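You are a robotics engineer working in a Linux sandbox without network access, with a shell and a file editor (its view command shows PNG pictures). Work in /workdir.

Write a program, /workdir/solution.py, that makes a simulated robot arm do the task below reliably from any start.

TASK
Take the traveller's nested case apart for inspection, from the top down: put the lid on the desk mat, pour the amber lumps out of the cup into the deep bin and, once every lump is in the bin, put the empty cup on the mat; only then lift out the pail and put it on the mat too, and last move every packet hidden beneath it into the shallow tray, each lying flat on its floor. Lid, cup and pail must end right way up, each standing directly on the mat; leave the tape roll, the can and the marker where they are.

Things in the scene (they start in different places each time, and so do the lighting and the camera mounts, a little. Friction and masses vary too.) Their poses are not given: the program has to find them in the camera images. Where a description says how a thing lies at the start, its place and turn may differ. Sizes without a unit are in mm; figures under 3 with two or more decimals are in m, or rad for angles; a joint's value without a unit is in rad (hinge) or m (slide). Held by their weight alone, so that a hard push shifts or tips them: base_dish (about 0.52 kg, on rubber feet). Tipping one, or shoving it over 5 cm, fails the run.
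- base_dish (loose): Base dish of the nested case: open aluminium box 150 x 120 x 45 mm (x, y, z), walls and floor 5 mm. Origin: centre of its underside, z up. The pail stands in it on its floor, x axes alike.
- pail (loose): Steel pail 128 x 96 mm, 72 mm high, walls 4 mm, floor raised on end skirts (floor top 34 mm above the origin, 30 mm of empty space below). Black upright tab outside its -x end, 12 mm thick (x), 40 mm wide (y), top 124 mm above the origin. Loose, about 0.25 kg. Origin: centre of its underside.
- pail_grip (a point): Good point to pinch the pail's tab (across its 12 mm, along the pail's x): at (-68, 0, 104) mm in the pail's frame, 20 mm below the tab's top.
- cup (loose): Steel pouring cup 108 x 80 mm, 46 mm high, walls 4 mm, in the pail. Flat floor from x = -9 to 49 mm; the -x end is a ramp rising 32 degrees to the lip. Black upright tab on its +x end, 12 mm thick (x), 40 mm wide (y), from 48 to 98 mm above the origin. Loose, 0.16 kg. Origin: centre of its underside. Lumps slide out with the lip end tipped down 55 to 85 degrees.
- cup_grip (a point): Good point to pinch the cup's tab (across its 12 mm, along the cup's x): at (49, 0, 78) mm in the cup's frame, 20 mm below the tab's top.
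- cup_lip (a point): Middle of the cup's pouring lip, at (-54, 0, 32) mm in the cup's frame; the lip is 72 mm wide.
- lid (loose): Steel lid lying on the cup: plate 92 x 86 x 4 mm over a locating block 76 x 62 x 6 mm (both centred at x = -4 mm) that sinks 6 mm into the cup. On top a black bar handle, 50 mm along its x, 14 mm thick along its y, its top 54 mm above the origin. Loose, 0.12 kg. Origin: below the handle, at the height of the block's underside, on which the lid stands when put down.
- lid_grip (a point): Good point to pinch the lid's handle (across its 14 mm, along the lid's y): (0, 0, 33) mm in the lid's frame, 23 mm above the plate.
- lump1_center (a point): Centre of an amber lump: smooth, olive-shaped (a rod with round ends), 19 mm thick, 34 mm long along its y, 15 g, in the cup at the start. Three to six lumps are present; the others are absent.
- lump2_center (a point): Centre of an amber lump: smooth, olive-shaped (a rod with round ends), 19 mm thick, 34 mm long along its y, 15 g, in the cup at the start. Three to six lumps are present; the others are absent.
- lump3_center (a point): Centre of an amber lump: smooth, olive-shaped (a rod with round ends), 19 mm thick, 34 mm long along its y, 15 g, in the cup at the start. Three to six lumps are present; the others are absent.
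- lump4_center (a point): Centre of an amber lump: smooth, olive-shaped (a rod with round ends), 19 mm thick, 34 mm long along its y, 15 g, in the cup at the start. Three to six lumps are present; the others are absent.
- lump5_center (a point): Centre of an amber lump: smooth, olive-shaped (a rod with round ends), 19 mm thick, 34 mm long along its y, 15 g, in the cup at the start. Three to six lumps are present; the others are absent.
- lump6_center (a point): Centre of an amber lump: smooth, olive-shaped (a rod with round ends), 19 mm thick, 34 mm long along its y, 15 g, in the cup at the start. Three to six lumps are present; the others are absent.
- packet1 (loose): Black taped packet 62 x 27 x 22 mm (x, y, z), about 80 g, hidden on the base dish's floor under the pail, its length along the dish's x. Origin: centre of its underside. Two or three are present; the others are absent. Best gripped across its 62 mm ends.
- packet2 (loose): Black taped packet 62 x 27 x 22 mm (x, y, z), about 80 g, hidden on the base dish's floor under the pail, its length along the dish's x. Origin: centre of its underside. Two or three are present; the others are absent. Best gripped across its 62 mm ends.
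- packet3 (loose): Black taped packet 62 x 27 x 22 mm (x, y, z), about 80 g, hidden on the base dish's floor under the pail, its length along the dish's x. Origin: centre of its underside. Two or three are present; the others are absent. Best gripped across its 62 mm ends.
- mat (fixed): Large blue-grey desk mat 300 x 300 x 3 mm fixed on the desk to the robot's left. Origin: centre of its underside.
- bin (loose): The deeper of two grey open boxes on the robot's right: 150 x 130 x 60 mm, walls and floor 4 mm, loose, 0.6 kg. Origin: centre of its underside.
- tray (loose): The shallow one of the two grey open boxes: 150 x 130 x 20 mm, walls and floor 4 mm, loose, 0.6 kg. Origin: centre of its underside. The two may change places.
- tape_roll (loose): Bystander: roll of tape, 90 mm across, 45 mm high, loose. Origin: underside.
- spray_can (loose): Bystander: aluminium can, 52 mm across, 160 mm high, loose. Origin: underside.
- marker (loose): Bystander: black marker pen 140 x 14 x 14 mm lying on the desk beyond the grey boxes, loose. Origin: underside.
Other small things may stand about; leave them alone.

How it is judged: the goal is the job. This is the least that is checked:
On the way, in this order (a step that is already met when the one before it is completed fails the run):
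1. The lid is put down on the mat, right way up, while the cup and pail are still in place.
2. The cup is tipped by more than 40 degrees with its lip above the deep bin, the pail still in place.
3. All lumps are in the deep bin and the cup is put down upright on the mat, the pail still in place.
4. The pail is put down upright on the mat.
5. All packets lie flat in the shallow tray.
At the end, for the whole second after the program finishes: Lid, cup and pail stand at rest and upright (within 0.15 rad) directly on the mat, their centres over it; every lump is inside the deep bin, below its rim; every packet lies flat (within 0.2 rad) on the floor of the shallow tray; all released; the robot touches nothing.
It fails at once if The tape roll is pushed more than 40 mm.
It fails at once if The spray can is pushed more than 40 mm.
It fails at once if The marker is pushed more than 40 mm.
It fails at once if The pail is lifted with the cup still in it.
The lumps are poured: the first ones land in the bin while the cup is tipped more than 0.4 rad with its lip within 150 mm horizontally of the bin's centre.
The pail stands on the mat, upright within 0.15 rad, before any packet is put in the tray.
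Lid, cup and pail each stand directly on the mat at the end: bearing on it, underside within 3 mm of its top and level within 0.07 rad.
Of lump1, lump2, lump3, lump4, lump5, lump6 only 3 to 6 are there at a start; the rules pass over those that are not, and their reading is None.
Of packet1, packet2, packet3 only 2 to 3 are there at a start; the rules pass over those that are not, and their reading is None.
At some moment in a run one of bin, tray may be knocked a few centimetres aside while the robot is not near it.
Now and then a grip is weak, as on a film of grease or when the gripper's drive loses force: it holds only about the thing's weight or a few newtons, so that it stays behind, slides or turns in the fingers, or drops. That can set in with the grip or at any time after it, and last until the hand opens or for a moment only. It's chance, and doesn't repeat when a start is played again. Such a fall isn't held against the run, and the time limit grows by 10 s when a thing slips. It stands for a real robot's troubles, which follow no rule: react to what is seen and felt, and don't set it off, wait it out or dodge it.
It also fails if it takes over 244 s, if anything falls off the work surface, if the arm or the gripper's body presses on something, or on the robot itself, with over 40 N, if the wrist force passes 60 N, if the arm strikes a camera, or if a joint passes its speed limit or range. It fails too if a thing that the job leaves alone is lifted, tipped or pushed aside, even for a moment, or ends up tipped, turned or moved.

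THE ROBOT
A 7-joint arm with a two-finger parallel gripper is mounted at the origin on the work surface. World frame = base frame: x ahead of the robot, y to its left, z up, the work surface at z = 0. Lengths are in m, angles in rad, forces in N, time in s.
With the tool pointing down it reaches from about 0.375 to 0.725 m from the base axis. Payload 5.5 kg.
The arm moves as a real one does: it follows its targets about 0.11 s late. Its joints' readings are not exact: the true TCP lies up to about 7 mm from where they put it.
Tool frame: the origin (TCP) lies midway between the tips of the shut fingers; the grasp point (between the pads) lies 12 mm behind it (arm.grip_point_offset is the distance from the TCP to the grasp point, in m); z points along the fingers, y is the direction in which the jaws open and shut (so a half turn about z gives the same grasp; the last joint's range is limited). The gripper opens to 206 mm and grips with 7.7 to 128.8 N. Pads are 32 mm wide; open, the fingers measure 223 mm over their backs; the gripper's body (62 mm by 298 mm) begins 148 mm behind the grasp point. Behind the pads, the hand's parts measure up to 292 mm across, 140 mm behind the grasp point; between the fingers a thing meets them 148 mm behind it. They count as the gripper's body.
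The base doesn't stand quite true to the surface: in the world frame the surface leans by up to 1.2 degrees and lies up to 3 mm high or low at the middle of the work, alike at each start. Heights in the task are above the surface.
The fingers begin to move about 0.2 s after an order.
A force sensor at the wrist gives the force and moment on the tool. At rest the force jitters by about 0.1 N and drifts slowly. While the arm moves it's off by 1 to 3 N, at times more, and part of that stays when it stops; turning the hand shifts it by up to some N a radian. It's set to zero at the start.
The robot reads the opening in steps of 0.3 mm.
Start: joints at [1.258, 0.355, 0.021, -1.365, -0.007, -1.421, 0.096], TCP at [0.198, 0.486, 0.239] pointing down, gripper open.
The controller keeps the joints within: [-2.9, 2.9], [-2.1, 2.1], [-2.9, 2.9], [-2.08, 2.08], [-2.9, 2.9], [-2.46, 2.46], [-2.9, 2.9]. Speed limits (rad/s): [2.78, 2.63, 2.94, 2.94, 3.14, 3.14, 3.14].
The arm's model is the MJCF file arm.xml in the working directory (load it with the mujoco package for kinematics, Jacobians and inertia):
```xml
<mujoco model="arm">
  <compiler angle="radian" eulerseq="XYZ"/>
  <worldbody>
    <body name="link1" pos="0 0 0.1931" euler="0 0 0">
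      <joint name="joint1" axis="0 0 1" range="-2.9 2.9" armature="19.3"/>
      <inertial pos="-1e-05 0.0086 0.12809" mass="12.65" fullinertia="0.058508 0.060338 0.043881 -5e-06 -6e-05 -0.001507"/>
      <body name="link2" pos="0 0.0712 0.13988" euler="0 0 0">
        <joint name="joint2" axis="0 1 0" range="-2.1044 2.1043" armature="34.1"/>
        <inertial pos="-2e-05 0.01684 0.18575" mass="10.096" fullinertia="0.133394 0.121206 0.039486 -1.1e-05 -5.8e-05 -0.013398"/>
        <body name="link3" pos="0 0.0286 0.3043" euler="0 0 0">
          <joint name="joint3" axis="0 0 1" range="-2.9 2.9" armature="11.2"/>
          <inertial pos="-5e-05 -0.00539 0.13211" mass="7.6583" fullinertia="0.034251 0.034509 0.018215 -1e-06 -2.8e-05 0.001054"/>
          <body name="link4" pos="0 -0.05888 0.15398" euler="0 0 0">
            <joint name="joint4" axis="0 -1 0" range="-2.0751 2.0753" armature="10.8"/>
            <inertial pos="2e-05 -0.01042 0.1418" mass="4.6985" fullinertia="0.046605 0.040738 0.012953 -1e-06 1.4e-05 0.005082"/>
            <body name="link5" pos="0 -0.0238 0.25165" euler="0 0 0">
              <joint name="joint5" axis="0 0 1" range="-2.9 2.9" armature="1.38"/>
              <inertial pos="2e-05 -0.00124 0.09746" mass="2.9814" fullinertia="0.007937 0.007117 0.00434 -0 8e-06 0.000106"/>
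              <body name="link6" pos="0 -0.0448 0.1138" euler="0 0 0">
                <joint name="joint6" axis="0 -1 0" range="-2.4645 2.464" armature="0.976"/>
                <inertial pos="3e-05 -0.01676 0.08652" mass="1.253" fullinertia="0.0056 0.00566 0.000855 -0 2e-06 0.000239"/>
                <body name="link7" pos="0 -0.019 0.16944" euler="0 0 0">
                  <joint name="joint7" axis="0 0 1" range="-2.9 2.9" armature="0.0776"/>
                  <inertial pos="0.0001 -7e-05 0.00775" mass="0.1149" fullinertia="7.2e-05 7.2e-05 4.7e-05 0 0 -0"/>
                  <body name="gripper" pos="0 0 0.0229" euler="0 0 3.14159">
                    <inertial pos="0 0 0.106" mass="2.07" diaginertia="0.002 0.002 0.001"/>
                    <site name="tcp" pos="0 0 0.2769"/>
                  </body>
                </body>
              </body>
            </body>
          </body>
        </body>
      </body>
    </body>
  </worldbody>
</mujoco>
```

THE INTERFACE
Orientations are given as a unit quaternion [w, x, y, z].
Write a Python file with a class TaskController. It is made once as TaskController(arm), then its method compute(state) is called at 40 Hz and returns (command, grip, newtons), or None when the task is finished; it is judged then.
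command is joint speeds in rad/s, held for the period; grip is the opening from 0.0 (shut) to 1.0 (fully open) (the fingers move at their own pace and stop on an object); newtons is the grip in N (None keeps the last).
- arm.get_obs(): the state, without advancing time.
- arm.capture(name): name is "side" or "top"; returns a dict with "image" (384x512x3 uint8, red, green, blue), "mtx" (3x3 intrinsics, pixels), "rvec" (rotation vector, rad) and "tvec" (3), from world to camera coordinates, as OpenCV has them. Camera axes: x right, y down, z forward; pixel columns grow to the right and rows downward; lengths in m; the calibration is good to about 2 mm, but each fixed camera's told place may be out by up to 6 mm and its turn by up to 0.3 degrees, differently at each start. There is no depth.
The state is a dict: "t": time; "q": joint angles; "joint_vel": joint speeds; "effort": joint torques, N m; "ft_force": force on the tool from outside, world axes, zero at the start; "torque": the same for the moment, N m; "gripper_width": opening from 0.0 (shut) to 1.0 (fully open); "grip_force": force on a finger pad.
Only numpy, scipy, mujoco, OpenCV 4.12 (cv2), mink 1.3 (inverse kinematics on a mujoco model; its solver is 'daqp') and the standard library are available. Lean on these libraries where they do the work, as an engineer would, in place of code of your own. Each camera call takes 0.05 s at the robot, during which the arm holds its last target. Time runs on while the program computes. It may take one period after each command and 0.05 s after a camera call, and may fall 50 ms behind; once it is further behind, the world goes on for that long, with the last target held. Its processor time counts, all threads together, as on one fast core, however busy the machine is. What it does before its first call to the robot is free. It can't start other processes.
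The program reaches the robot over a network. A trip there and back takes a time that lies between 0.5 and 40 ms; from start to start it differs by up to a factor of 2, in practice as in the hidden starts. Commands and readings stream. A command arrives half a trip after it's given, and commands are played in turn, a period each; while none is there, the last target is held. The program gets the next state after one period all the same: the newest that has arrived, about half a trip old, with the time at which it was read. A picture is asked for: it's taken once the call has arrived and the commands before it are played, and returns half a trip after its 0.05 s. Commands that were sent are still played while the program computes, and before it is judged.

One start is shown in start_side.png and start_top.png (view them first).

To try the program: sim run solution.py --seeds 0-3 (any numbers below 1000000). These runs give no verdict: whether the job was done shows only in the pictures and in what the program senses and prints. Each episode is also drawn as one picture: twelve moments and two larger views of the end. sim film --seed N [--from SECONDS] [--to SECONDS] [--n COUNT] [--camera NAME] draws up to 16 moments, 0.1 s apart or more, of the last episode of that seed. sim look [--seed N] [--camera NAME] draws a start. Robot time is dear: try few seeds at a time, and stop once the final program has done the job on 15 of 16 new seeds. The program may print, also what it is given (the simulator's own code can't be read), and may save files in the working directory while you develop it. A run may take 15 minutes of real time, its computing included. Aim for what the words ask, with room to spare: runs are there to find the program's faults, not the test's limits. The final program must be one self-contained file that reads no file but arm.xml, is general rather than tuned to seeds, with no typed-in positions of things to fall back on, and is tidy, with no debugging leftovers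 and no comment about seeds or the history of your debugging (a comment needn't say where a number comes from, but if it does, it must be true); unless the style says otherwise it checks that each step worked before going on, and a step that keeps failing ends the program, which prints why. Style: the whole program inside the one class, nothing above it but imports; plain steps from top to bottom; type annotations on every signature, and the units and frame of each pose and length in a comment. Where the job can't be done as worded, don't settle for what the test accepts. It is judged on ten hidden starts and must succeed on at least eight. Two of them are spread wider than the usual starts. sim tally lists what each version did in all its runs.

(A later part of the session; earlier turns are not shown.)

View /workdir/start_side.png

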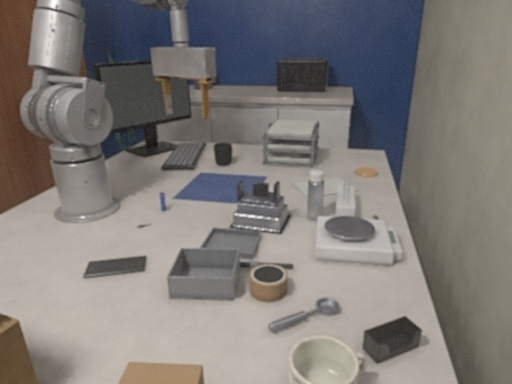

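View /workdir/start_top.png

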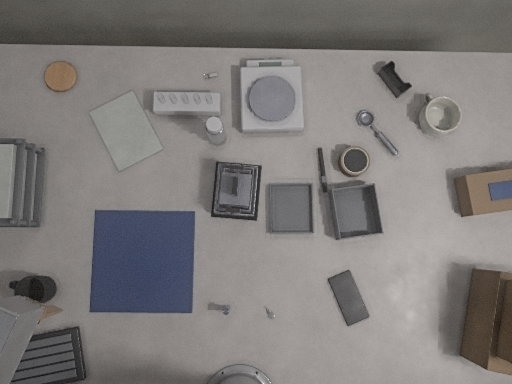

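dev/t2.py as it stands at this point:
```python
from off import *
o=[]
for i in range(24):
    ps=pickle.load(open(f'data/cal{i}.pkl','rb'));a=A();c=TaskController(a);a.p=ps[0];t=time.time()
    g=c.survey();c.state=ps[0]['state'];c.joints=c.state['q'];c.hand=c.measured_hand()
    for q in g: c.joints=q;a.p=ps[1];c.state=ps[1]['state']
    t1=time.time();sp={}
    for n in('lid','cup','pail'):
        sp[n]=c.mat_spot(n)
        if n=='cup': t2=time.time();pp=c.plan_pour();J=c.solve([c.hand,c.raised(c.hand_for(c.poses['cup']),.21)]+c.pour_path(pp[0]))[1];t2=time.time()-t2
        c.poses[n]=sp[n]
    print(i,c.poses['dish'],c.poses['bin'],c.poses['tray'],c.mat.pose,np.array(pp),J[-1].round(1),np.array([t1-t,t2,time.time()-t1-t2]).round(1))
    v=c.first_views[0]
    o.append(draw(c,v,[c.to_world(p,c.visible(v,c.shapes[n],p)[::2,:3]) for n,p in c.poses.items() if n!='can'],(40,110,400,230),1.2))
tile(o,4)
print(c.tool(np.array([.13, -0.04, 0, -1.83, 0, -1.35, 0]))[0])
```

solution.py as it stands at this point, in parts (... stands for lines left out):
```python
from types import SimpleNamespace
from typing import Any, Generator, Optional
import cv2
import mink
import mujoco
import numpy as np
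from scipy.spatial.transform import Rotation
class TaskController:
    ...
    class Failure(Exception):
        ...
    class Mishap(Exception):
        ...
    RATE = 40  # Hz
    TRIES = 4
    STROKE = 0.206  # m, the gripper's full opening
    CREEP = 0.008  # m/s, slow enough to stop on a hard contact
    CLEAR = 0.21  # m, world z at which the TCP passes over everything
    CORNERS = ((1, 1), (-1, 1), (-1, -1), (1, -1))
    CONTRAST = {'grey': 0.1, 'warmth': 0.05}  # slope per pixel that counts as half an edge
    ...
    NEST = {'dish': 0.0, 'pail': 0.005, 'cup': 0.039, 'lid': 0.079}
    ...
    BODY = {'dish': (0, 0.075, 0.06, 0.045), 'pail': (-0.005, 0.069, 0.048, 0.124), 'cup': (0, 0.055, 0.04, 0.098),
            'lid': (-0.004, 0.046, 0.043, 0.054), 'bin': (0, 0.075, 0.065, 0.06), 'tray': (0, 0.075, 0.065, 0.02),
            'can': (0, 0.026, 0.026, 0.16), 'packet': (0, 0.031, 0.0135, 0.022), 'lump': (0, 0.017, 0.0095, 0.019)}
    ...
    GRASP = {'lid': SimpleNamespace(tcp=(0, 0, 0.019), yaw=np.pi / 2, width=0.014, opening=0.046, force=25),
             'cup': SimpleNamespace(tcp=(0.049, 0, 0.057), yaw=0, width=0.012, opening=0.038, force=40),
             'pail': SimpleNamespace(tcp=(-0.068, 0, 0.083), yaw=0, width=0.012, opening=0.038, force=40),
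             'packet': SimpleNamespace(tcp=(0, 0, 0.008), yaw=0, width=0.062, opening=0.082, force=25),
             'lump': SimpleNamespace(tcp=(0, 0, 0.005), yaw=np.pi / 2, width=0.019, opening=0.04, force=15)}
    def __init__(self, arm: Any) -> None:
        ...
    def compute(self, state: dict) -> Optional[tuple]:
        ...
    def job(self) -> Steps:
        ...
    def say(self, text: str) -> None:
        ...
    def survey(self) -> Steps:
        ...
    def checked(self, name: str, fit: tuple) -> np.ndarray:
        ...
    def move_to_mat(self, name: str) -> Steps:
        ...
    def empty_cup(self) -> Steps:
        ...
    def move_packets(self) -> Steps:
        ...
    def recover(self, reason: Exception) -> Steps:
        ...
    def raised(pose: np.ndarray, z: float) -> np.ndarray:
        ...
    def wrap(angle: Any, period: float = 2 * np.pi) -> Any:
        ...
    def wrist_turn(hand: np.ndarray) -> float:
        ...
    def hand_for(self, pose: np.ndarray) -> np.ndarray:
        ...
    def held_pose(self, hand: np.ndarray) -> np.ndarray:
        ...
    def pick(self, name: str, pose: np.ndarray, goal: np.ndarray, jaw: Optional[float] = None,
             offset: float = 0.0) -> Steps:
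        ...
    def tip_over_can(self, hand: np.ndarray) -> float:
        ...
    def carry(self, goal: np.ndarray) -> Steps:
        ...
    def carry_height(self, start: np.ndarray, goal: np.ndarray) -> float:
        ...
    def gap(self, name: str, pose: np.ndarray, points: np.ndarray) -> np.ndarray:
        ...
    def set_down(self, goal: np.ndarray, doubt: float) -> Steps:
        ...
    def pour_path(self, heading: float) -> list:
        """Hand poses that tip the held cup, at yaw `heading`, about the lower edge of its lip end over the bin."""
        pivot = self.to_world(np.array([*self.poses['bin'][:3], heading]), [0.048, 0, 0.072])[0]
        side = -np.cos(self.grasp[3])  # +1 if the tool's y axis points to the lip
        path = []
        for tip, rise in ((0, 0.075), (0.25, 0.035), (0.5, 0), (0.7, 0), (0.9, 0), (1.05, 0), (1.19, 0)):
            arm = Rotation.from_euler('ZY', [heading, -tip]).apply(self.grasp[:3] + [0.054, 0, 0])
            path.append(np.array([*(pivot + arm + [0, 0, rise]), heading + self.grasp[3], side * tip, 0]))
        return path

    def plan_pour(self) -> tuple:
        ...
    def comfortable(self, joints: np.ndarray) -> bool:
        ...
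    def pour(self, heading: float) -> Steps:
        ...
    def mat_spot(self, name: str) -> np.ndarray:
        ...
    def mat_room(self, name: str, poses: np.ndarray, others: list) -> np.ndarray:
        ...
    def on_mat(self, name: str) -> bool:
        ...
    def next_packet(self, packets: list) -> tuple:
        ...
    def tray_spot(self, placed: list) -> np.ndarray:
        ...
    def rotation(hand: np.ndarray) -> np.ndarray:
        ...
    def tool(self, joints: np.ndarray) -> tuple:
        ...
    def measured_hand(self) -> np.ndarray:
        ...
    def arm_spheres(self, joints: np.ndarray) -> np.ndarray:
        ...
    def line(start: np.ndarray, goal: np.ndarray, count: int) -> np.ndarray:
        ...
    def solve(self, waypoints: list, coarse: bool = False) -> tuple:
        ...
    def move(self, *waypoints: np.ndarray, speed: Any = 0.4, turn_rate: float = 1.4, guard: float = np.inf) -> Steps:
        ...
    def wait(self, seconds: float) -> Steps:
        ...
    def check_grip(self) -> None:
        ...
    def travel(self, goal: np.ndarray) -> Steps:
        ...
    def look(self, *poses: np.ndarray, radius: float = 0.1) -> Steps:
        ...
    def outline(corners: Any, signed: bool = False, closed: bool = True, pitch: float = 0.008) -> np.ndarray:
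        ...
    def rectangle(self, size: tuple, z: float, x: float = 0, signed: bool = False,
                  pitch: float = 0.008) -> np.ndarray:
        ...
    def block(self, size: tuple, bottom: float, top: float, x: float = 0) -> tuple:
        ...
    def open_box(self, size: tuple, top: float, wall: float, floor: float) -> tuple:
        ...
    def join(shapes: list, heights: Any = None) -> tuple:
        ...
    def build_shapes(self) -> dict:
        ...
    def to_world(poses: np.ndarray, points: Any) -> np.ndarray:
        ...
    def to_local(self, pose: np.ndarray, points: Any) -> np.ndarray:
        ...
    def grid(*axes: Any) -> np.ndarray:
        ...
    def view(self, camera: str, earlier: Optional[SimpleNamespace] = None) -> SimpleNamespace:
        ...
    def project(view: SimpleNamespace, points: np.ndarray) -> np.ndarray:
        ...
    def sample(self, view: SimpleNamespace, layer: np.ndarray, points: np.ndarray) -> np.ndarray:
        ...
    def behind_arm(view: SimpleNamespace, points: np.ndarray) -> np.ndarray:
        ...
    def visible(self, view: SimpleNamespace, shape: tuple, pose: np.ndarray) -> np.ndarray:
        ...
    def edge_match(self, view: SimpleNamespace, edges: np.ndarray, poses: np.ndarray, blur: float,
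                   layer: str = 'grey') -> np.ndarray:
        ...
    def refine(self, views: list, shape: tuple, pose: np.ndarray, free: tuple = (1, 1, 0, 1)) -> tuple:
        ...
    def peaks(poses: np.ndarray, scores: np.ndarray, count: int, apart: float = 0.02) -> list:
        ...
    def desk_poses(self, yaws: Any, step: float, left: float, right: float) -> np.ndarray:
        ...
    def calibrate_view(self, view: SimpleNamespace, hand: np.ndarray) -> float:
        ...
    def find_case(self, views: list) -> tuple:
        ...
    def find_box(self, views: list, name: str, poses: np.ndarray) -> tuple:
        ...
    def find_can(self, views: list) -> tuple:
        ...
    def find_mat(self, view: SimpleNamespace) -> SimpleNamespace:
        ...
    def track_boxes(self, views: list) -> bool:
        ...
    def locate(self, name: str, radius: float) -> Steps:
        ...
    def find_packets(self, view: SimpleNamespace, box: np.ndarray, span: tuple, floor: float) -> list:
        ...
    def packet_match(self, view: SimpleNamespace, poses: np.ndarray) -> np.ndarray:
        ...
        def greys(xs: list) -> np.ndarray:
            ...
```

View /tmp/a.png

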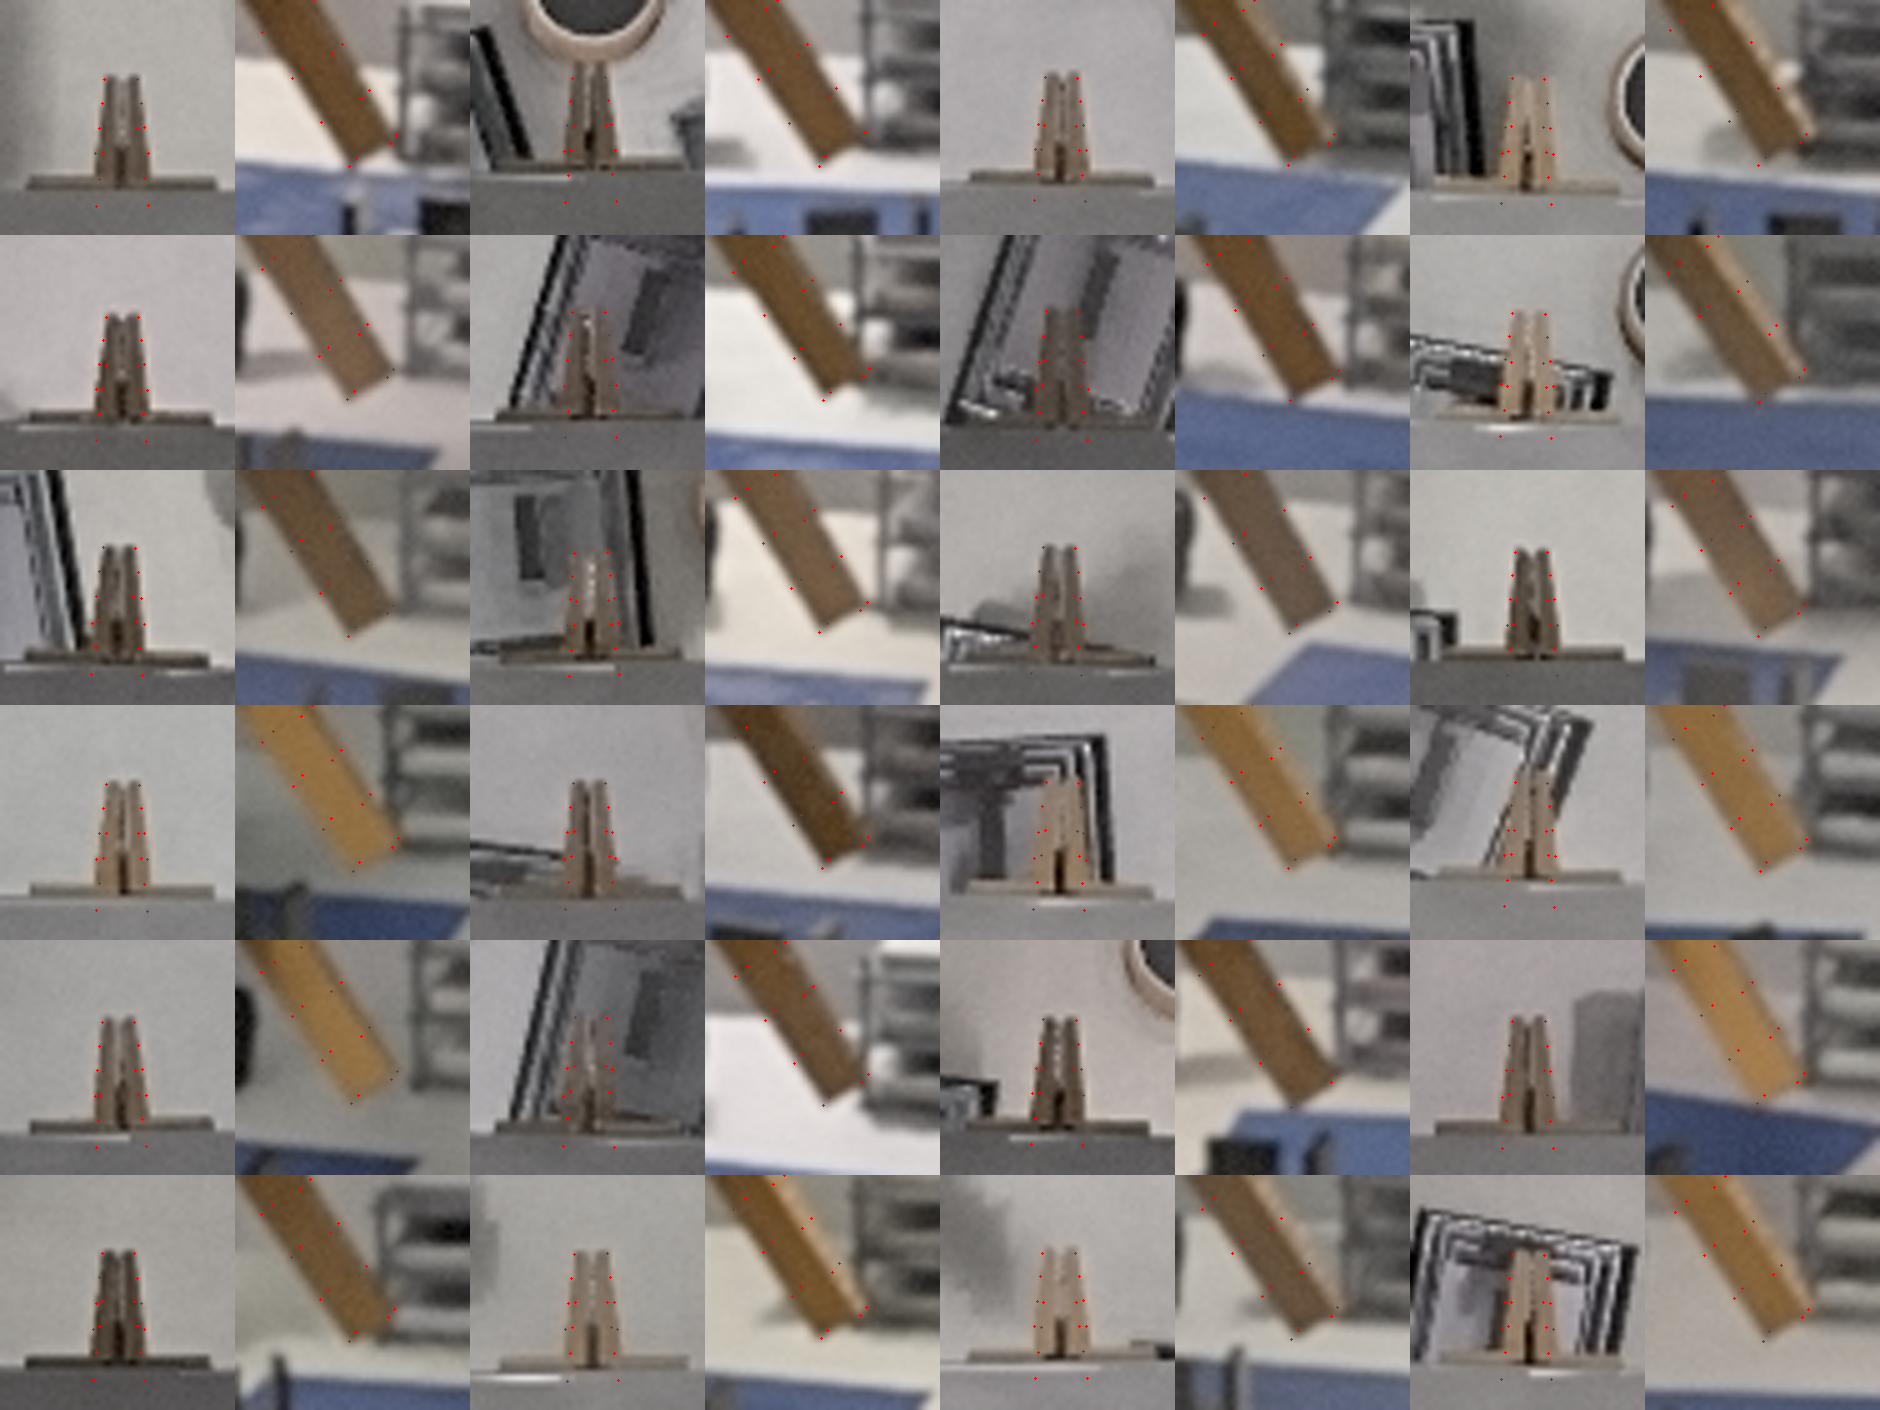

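```bash
cd /workdir; python - <<'E'
s=open('solution.py').read()
s=s.replace("""        pivot = self.to_world(np.array([*self.poses['bin'][:3], heading]), [0.048, 0, 0.072])[0]
""","""        frame = np.array([*self.poses['bin'][:3], heading])
""").replace("""        for tip, rise in ((0, 0.075), (0.25, 0.035), (0.5, 0), (0.7, 0), (0.9, 0), (1.05, 0), (1.19, 0)):
            arm = Rotation.from_euler('ZY', [heading, -tip]).apply(self.grasp[:3] + [0.054, 0, 0])
            path.append(np.array([*(pivot + arm + [0, 0, rise]), heading + self.grasp[3], side * tip, 0]))
""","""        # The tip (rad), and where that edge is: back from the bin's centre, and above its underside (m).
        for tip, back, up in ((0, -0.07, 0.1), (0.25, 0.005, 0.085), (0.48, 0.048, 0.073), (0.7, 0.048, 0.072),
                              (0.9, 0.048, 0.072), (1.05, 0.048, 0.072), (1.19, 0.048, 0.072)):
            tcp = Rotation.from_euler('y', -tip).apply(self.grasp[:3] + [0.054, 0, 0]) + [back, 0, up]
            path.append(np.array([*self.to_world(frame, tcp)[0], heading + self.grasp[3], side * tip, 0]))
""")
open('solution.py','w').write(s)
E
cd dev; rm head.py job.py see.py see2.py head0.py t1.py; OMP_NUM_THREADS=1 python t2.py
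```

View /tmp/a.png

```text
0 [0.654 0.118 0.005 0.032] [ 0.553 -0.209  0.006 -0.088] [ 0.512 -0.409  0.007  0.206] [ 0.452  0.425  0.008 -0.028] [ 0.532 -3.142] [-1.1  0.7  0.  -1.8  1.3 -1.3 -0.9] [3.6 0.2 0. ]
1 [0.612 0.073 0.007 0.302] [ 0.545 -0.452  0.006 -0.172] [ 0.591 -0.16   0.006  0.194] [0.505 0.352 0.01  0.046] [ 0.802 -3.142] [-1.2  1.2  0.  -0.5  1.1 -1.9 -0.3] [3.4 0.1 0. ]
2 [ 0.497  0.042  0.005 -0.25 ] [ 0.49  -0.445  0.007 -0.118] [ 0.428 -0.141  0.003 -0.166] [ 0.443  0.392  0.008 -0.097] [ 0.75  -3.142] [-1.3  1.1  0.  -0.8  1.  -1.9 -0.5] [3.6 0.2 0.1]
3 [0.628 0.065 0.009 0.11 ] [ 0.532 -0.289  0.011  0.092] [ 0.446 -0.098  0.007  0.014] [ 0.498  0.375  0.012 -0.023] [ 0.36  -3.142] [-1.2  0.6  0.  -1.8  1.3 -1.3 -0.9] [3.5 0.1 0. ]
4 [ 0.506  0.055  0.005 -0.178] [ 0.581 -0.338  0.003 -0.112] [ 0.513 -0.165  0.005  0.416] [0.436 0.272 0.009 0.   ] [-1.928  0.   ] [ 0.1  1.1 -0.  -1.2 -1.  -1.6  0.8] [3.5 0.1 0. ]
5 [ 0.66  -0.051  0.007 -0.28 ] [ 0.458 -0.096  0.005  0.374] [ 0.483 -0.36   0.011 -0.052] [ 0.525  0.311  0.01  -0.087] [-1.53  0.  ] [ 0.7  0.8  0.  -1.9 -0.9 -1.5  1.2] [3.4 0.2 0. ]
6 [ 0.667 -0.064  0.009 -0.298] [ 0.513 -0.451  0.008  0.122] [ 0.446 -0.143  0.004  0.188] [ 0.51   0.4    0.012 -0.02 ] [ 0.702 -3.142] [-1.3  1.1  0.  -0.8  1.1 -1.8 -0.5] [3.6 0.2 0. ]
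7 [ 0.577 -0.011  0.006 -0.154] [ 0.438 -0.425  0.004  0.002] [ 0.479 -0.188  0.003  0.368] [0.517 0.42  0.009 0.032] [ 0.096 -3.142] [-1.5  0.7  0.  -1.8  1.3 -1.3 -0.9] [3.4 0.2 0. ]
8 [0.645 0.07  0.006 0.194] [ 0.52  -0.243  0.005 -0.31 ] [ 0.424 -0.475  0.005 -0.082] [ 0.517  0.31   0.009 -0.132] [ 0.444 -3.142] [-1.2  0.6  0.  -1.9  1.3 -1.3 -0.9] [3.3 0.2 0. ]
9 [0.671 0.004 0.008 0.062] [ 0.5   -0.348  0.002  0.092] [ 0.425 -0.129  0.003  0.074] [0.459 0.282 0.011 0.083] [ 0.312 -3.142] [-1.3  0.7  0.  -1.7  1.3 -1.3 -0.8] [3.4 0.2 0.1]
10 [ 0.538 -0.017  0.007 -0.16 ] [ 0.516 -0.315  0.004 -0.202] [ 0.388 -0.444  0.    -0.28 ] [ 0.637  0.339  0.01  -0.068] [ 0.34  -3.142] [-1.3  0.7  0.  -1.8  1.3 -1.3 -0.9] [3.2 0.2 0. ]
11 [ 0.562  0.08   0.005 -0.022] [ 0.585 -0.329  0.006 -0.106] [ 0.457 -0.124  0.005  0.458] [0.416 0.336 0.008 0.   ] [ 0.978 -3.142] [-1.1  1.1  0.  -0.7  1.1 -1.9 -0.4] [3.2 0.1 0. ]
12 [ 0.5    0.111  0.007 -0.148] [ 0.542 -0.226  0.003 -0.04 ] [ 0.48  -0.466  0.001 -0.334] [ 0.458  0.333  0.01  -0.058] [ 0.602 -3.142] [-1.1  0.7  0.  -1.7  1.2 -1.4 -0.8] [3.4 0.2 0.1]
13 [ 0.557  0.031  0.006 -0.13 ] [ 0.484 -0.451  0.005  0.092] [ 0.574 -0.173  0.005  0.044] [ 0.523  0.317  0.009 -0.018] [ 0.62  -3.142] [-1.3  1.   0.  -1.   1.1 -1.7 -0.5] [3.5 0.2 0. ]
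14 [0.619 0.006 0.006 0.092] [ 0.478 -0.264  0.004  0.188] [ 0.428 -0.097 -0.004  0.134] [0.603 0.273 0.009 0.03 ] [ 0.342 -3.142] [-1.3  0.6  0.  -2.   1.3 -1.3 -1. ] [3.6 0.2 0.1]
15 [ 0.664  0.03   0.008 -0.346] [ 0.502 -0.198  0.005 -0.106] [ 0.425 -0.414  0.004 -0.052] [0.485 0.244 0.011 0.155] [ 0.654 -3.142] [-1.2  0.7  0.  -1.8  1.1 -1.4 -0.9] [3.7 0.2 0. ]
16 [ 0.498  0.004  0.007 -0.046] [ 0.401 -0.17   0.004 -0.178] [ 0.463 -0.374  0.005 -0.01 ] [ 0.398  0.28   0.01  -0.108] [-2.796  0.   ] [ 0.   1.2  0.  -0.7 -0.4 -2.3  1.2] [3.5 0.3 0. ]
17 [ 0.66  -0.049  0.007 -0.202] [ 0.424 -0.134  0.005  0.242] [ 0.512 -0.398  0.007 -0.25 ] [ 0.471  0.287  0.01  -0.142] [ 1.048 -3.142] [-1.1  0.8  0.  -1.6  0.9 -1.7 -0.9] [3.5 0.2 0. ]
18 [ 0.562  0.066  0.003 -0.076] [ 0.53  -0.217  0.001 -0.076] [ 0.435 -0.428 -0.001  0.05 ] [0.603 0.363 0.006 0.043] [ 0.424 -3.142] [-1.2  0.6  0.  -1.9  1.3 -1.3 -1. ] [3.4 0.2 0. ]
19 [ 0.498  0.039  0.006 -0.208] [ 0.609 -0.165  0.005 -0.106] [ 0.478 -0.472  0.004 -0.052] [ 0.444  0.392  0.009 -0.133] [ 1.042 -3.142] [-0.9  0.9  0.  -1.2  1.1 -1.7 -0.6] [3.3 0.1 0.1]
20 [0.491 0.112 0.001 0.332] [ 0.542 -0.354  0.004  0.2  ] [ 0.491 -0.108  0.002  0.278] [ 0.571  0.357  0.004 -0.041] [ 0.832 -3.142] [-1.2  1.   0.  -1.   1.  -1.8 -0.6] [3.4 0.1 0. ]
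21 [ 0.487  0.062  0.005 -0.274] [ 0.511 -0.475  0.006 -0.088] [ 0.572 -0.264  0.006  0.212] [ 0.455  0.318  0.009 -0.05 ] [ 0.726 -3.142] [-1.3  1.2  0.  -0.6  1.1 -1.9 -0.4] [3.4 0.2 0. ]
22 [0.499 0.082 0.005 0.122] [ 0.535 -0.374  0.005 -0.046] [ 0.547 -0.144  0.005 -0.1  ] [0.524 0.32  0.009 0.   ] [ 0.872 -3.142] [-1.2  1.1  0.  -0.8  1.  -1.8 -0.5] [2.8 0.1 0. ]
23 [ 0.613 -0.014  0.009 -0.148] [ 0.52  -0.217  0.005  0.02 ] [ 0.544 -0.44   0.005 -0.136] [0.542 0.257 0.012 0.127] [ 0.602 -3.142] [-1.2  0.7  0.  -1.7  1.2 -1.4 -0.9] [3.  0.2 0. ]
[ 0.342 -0.002  0.242]
```

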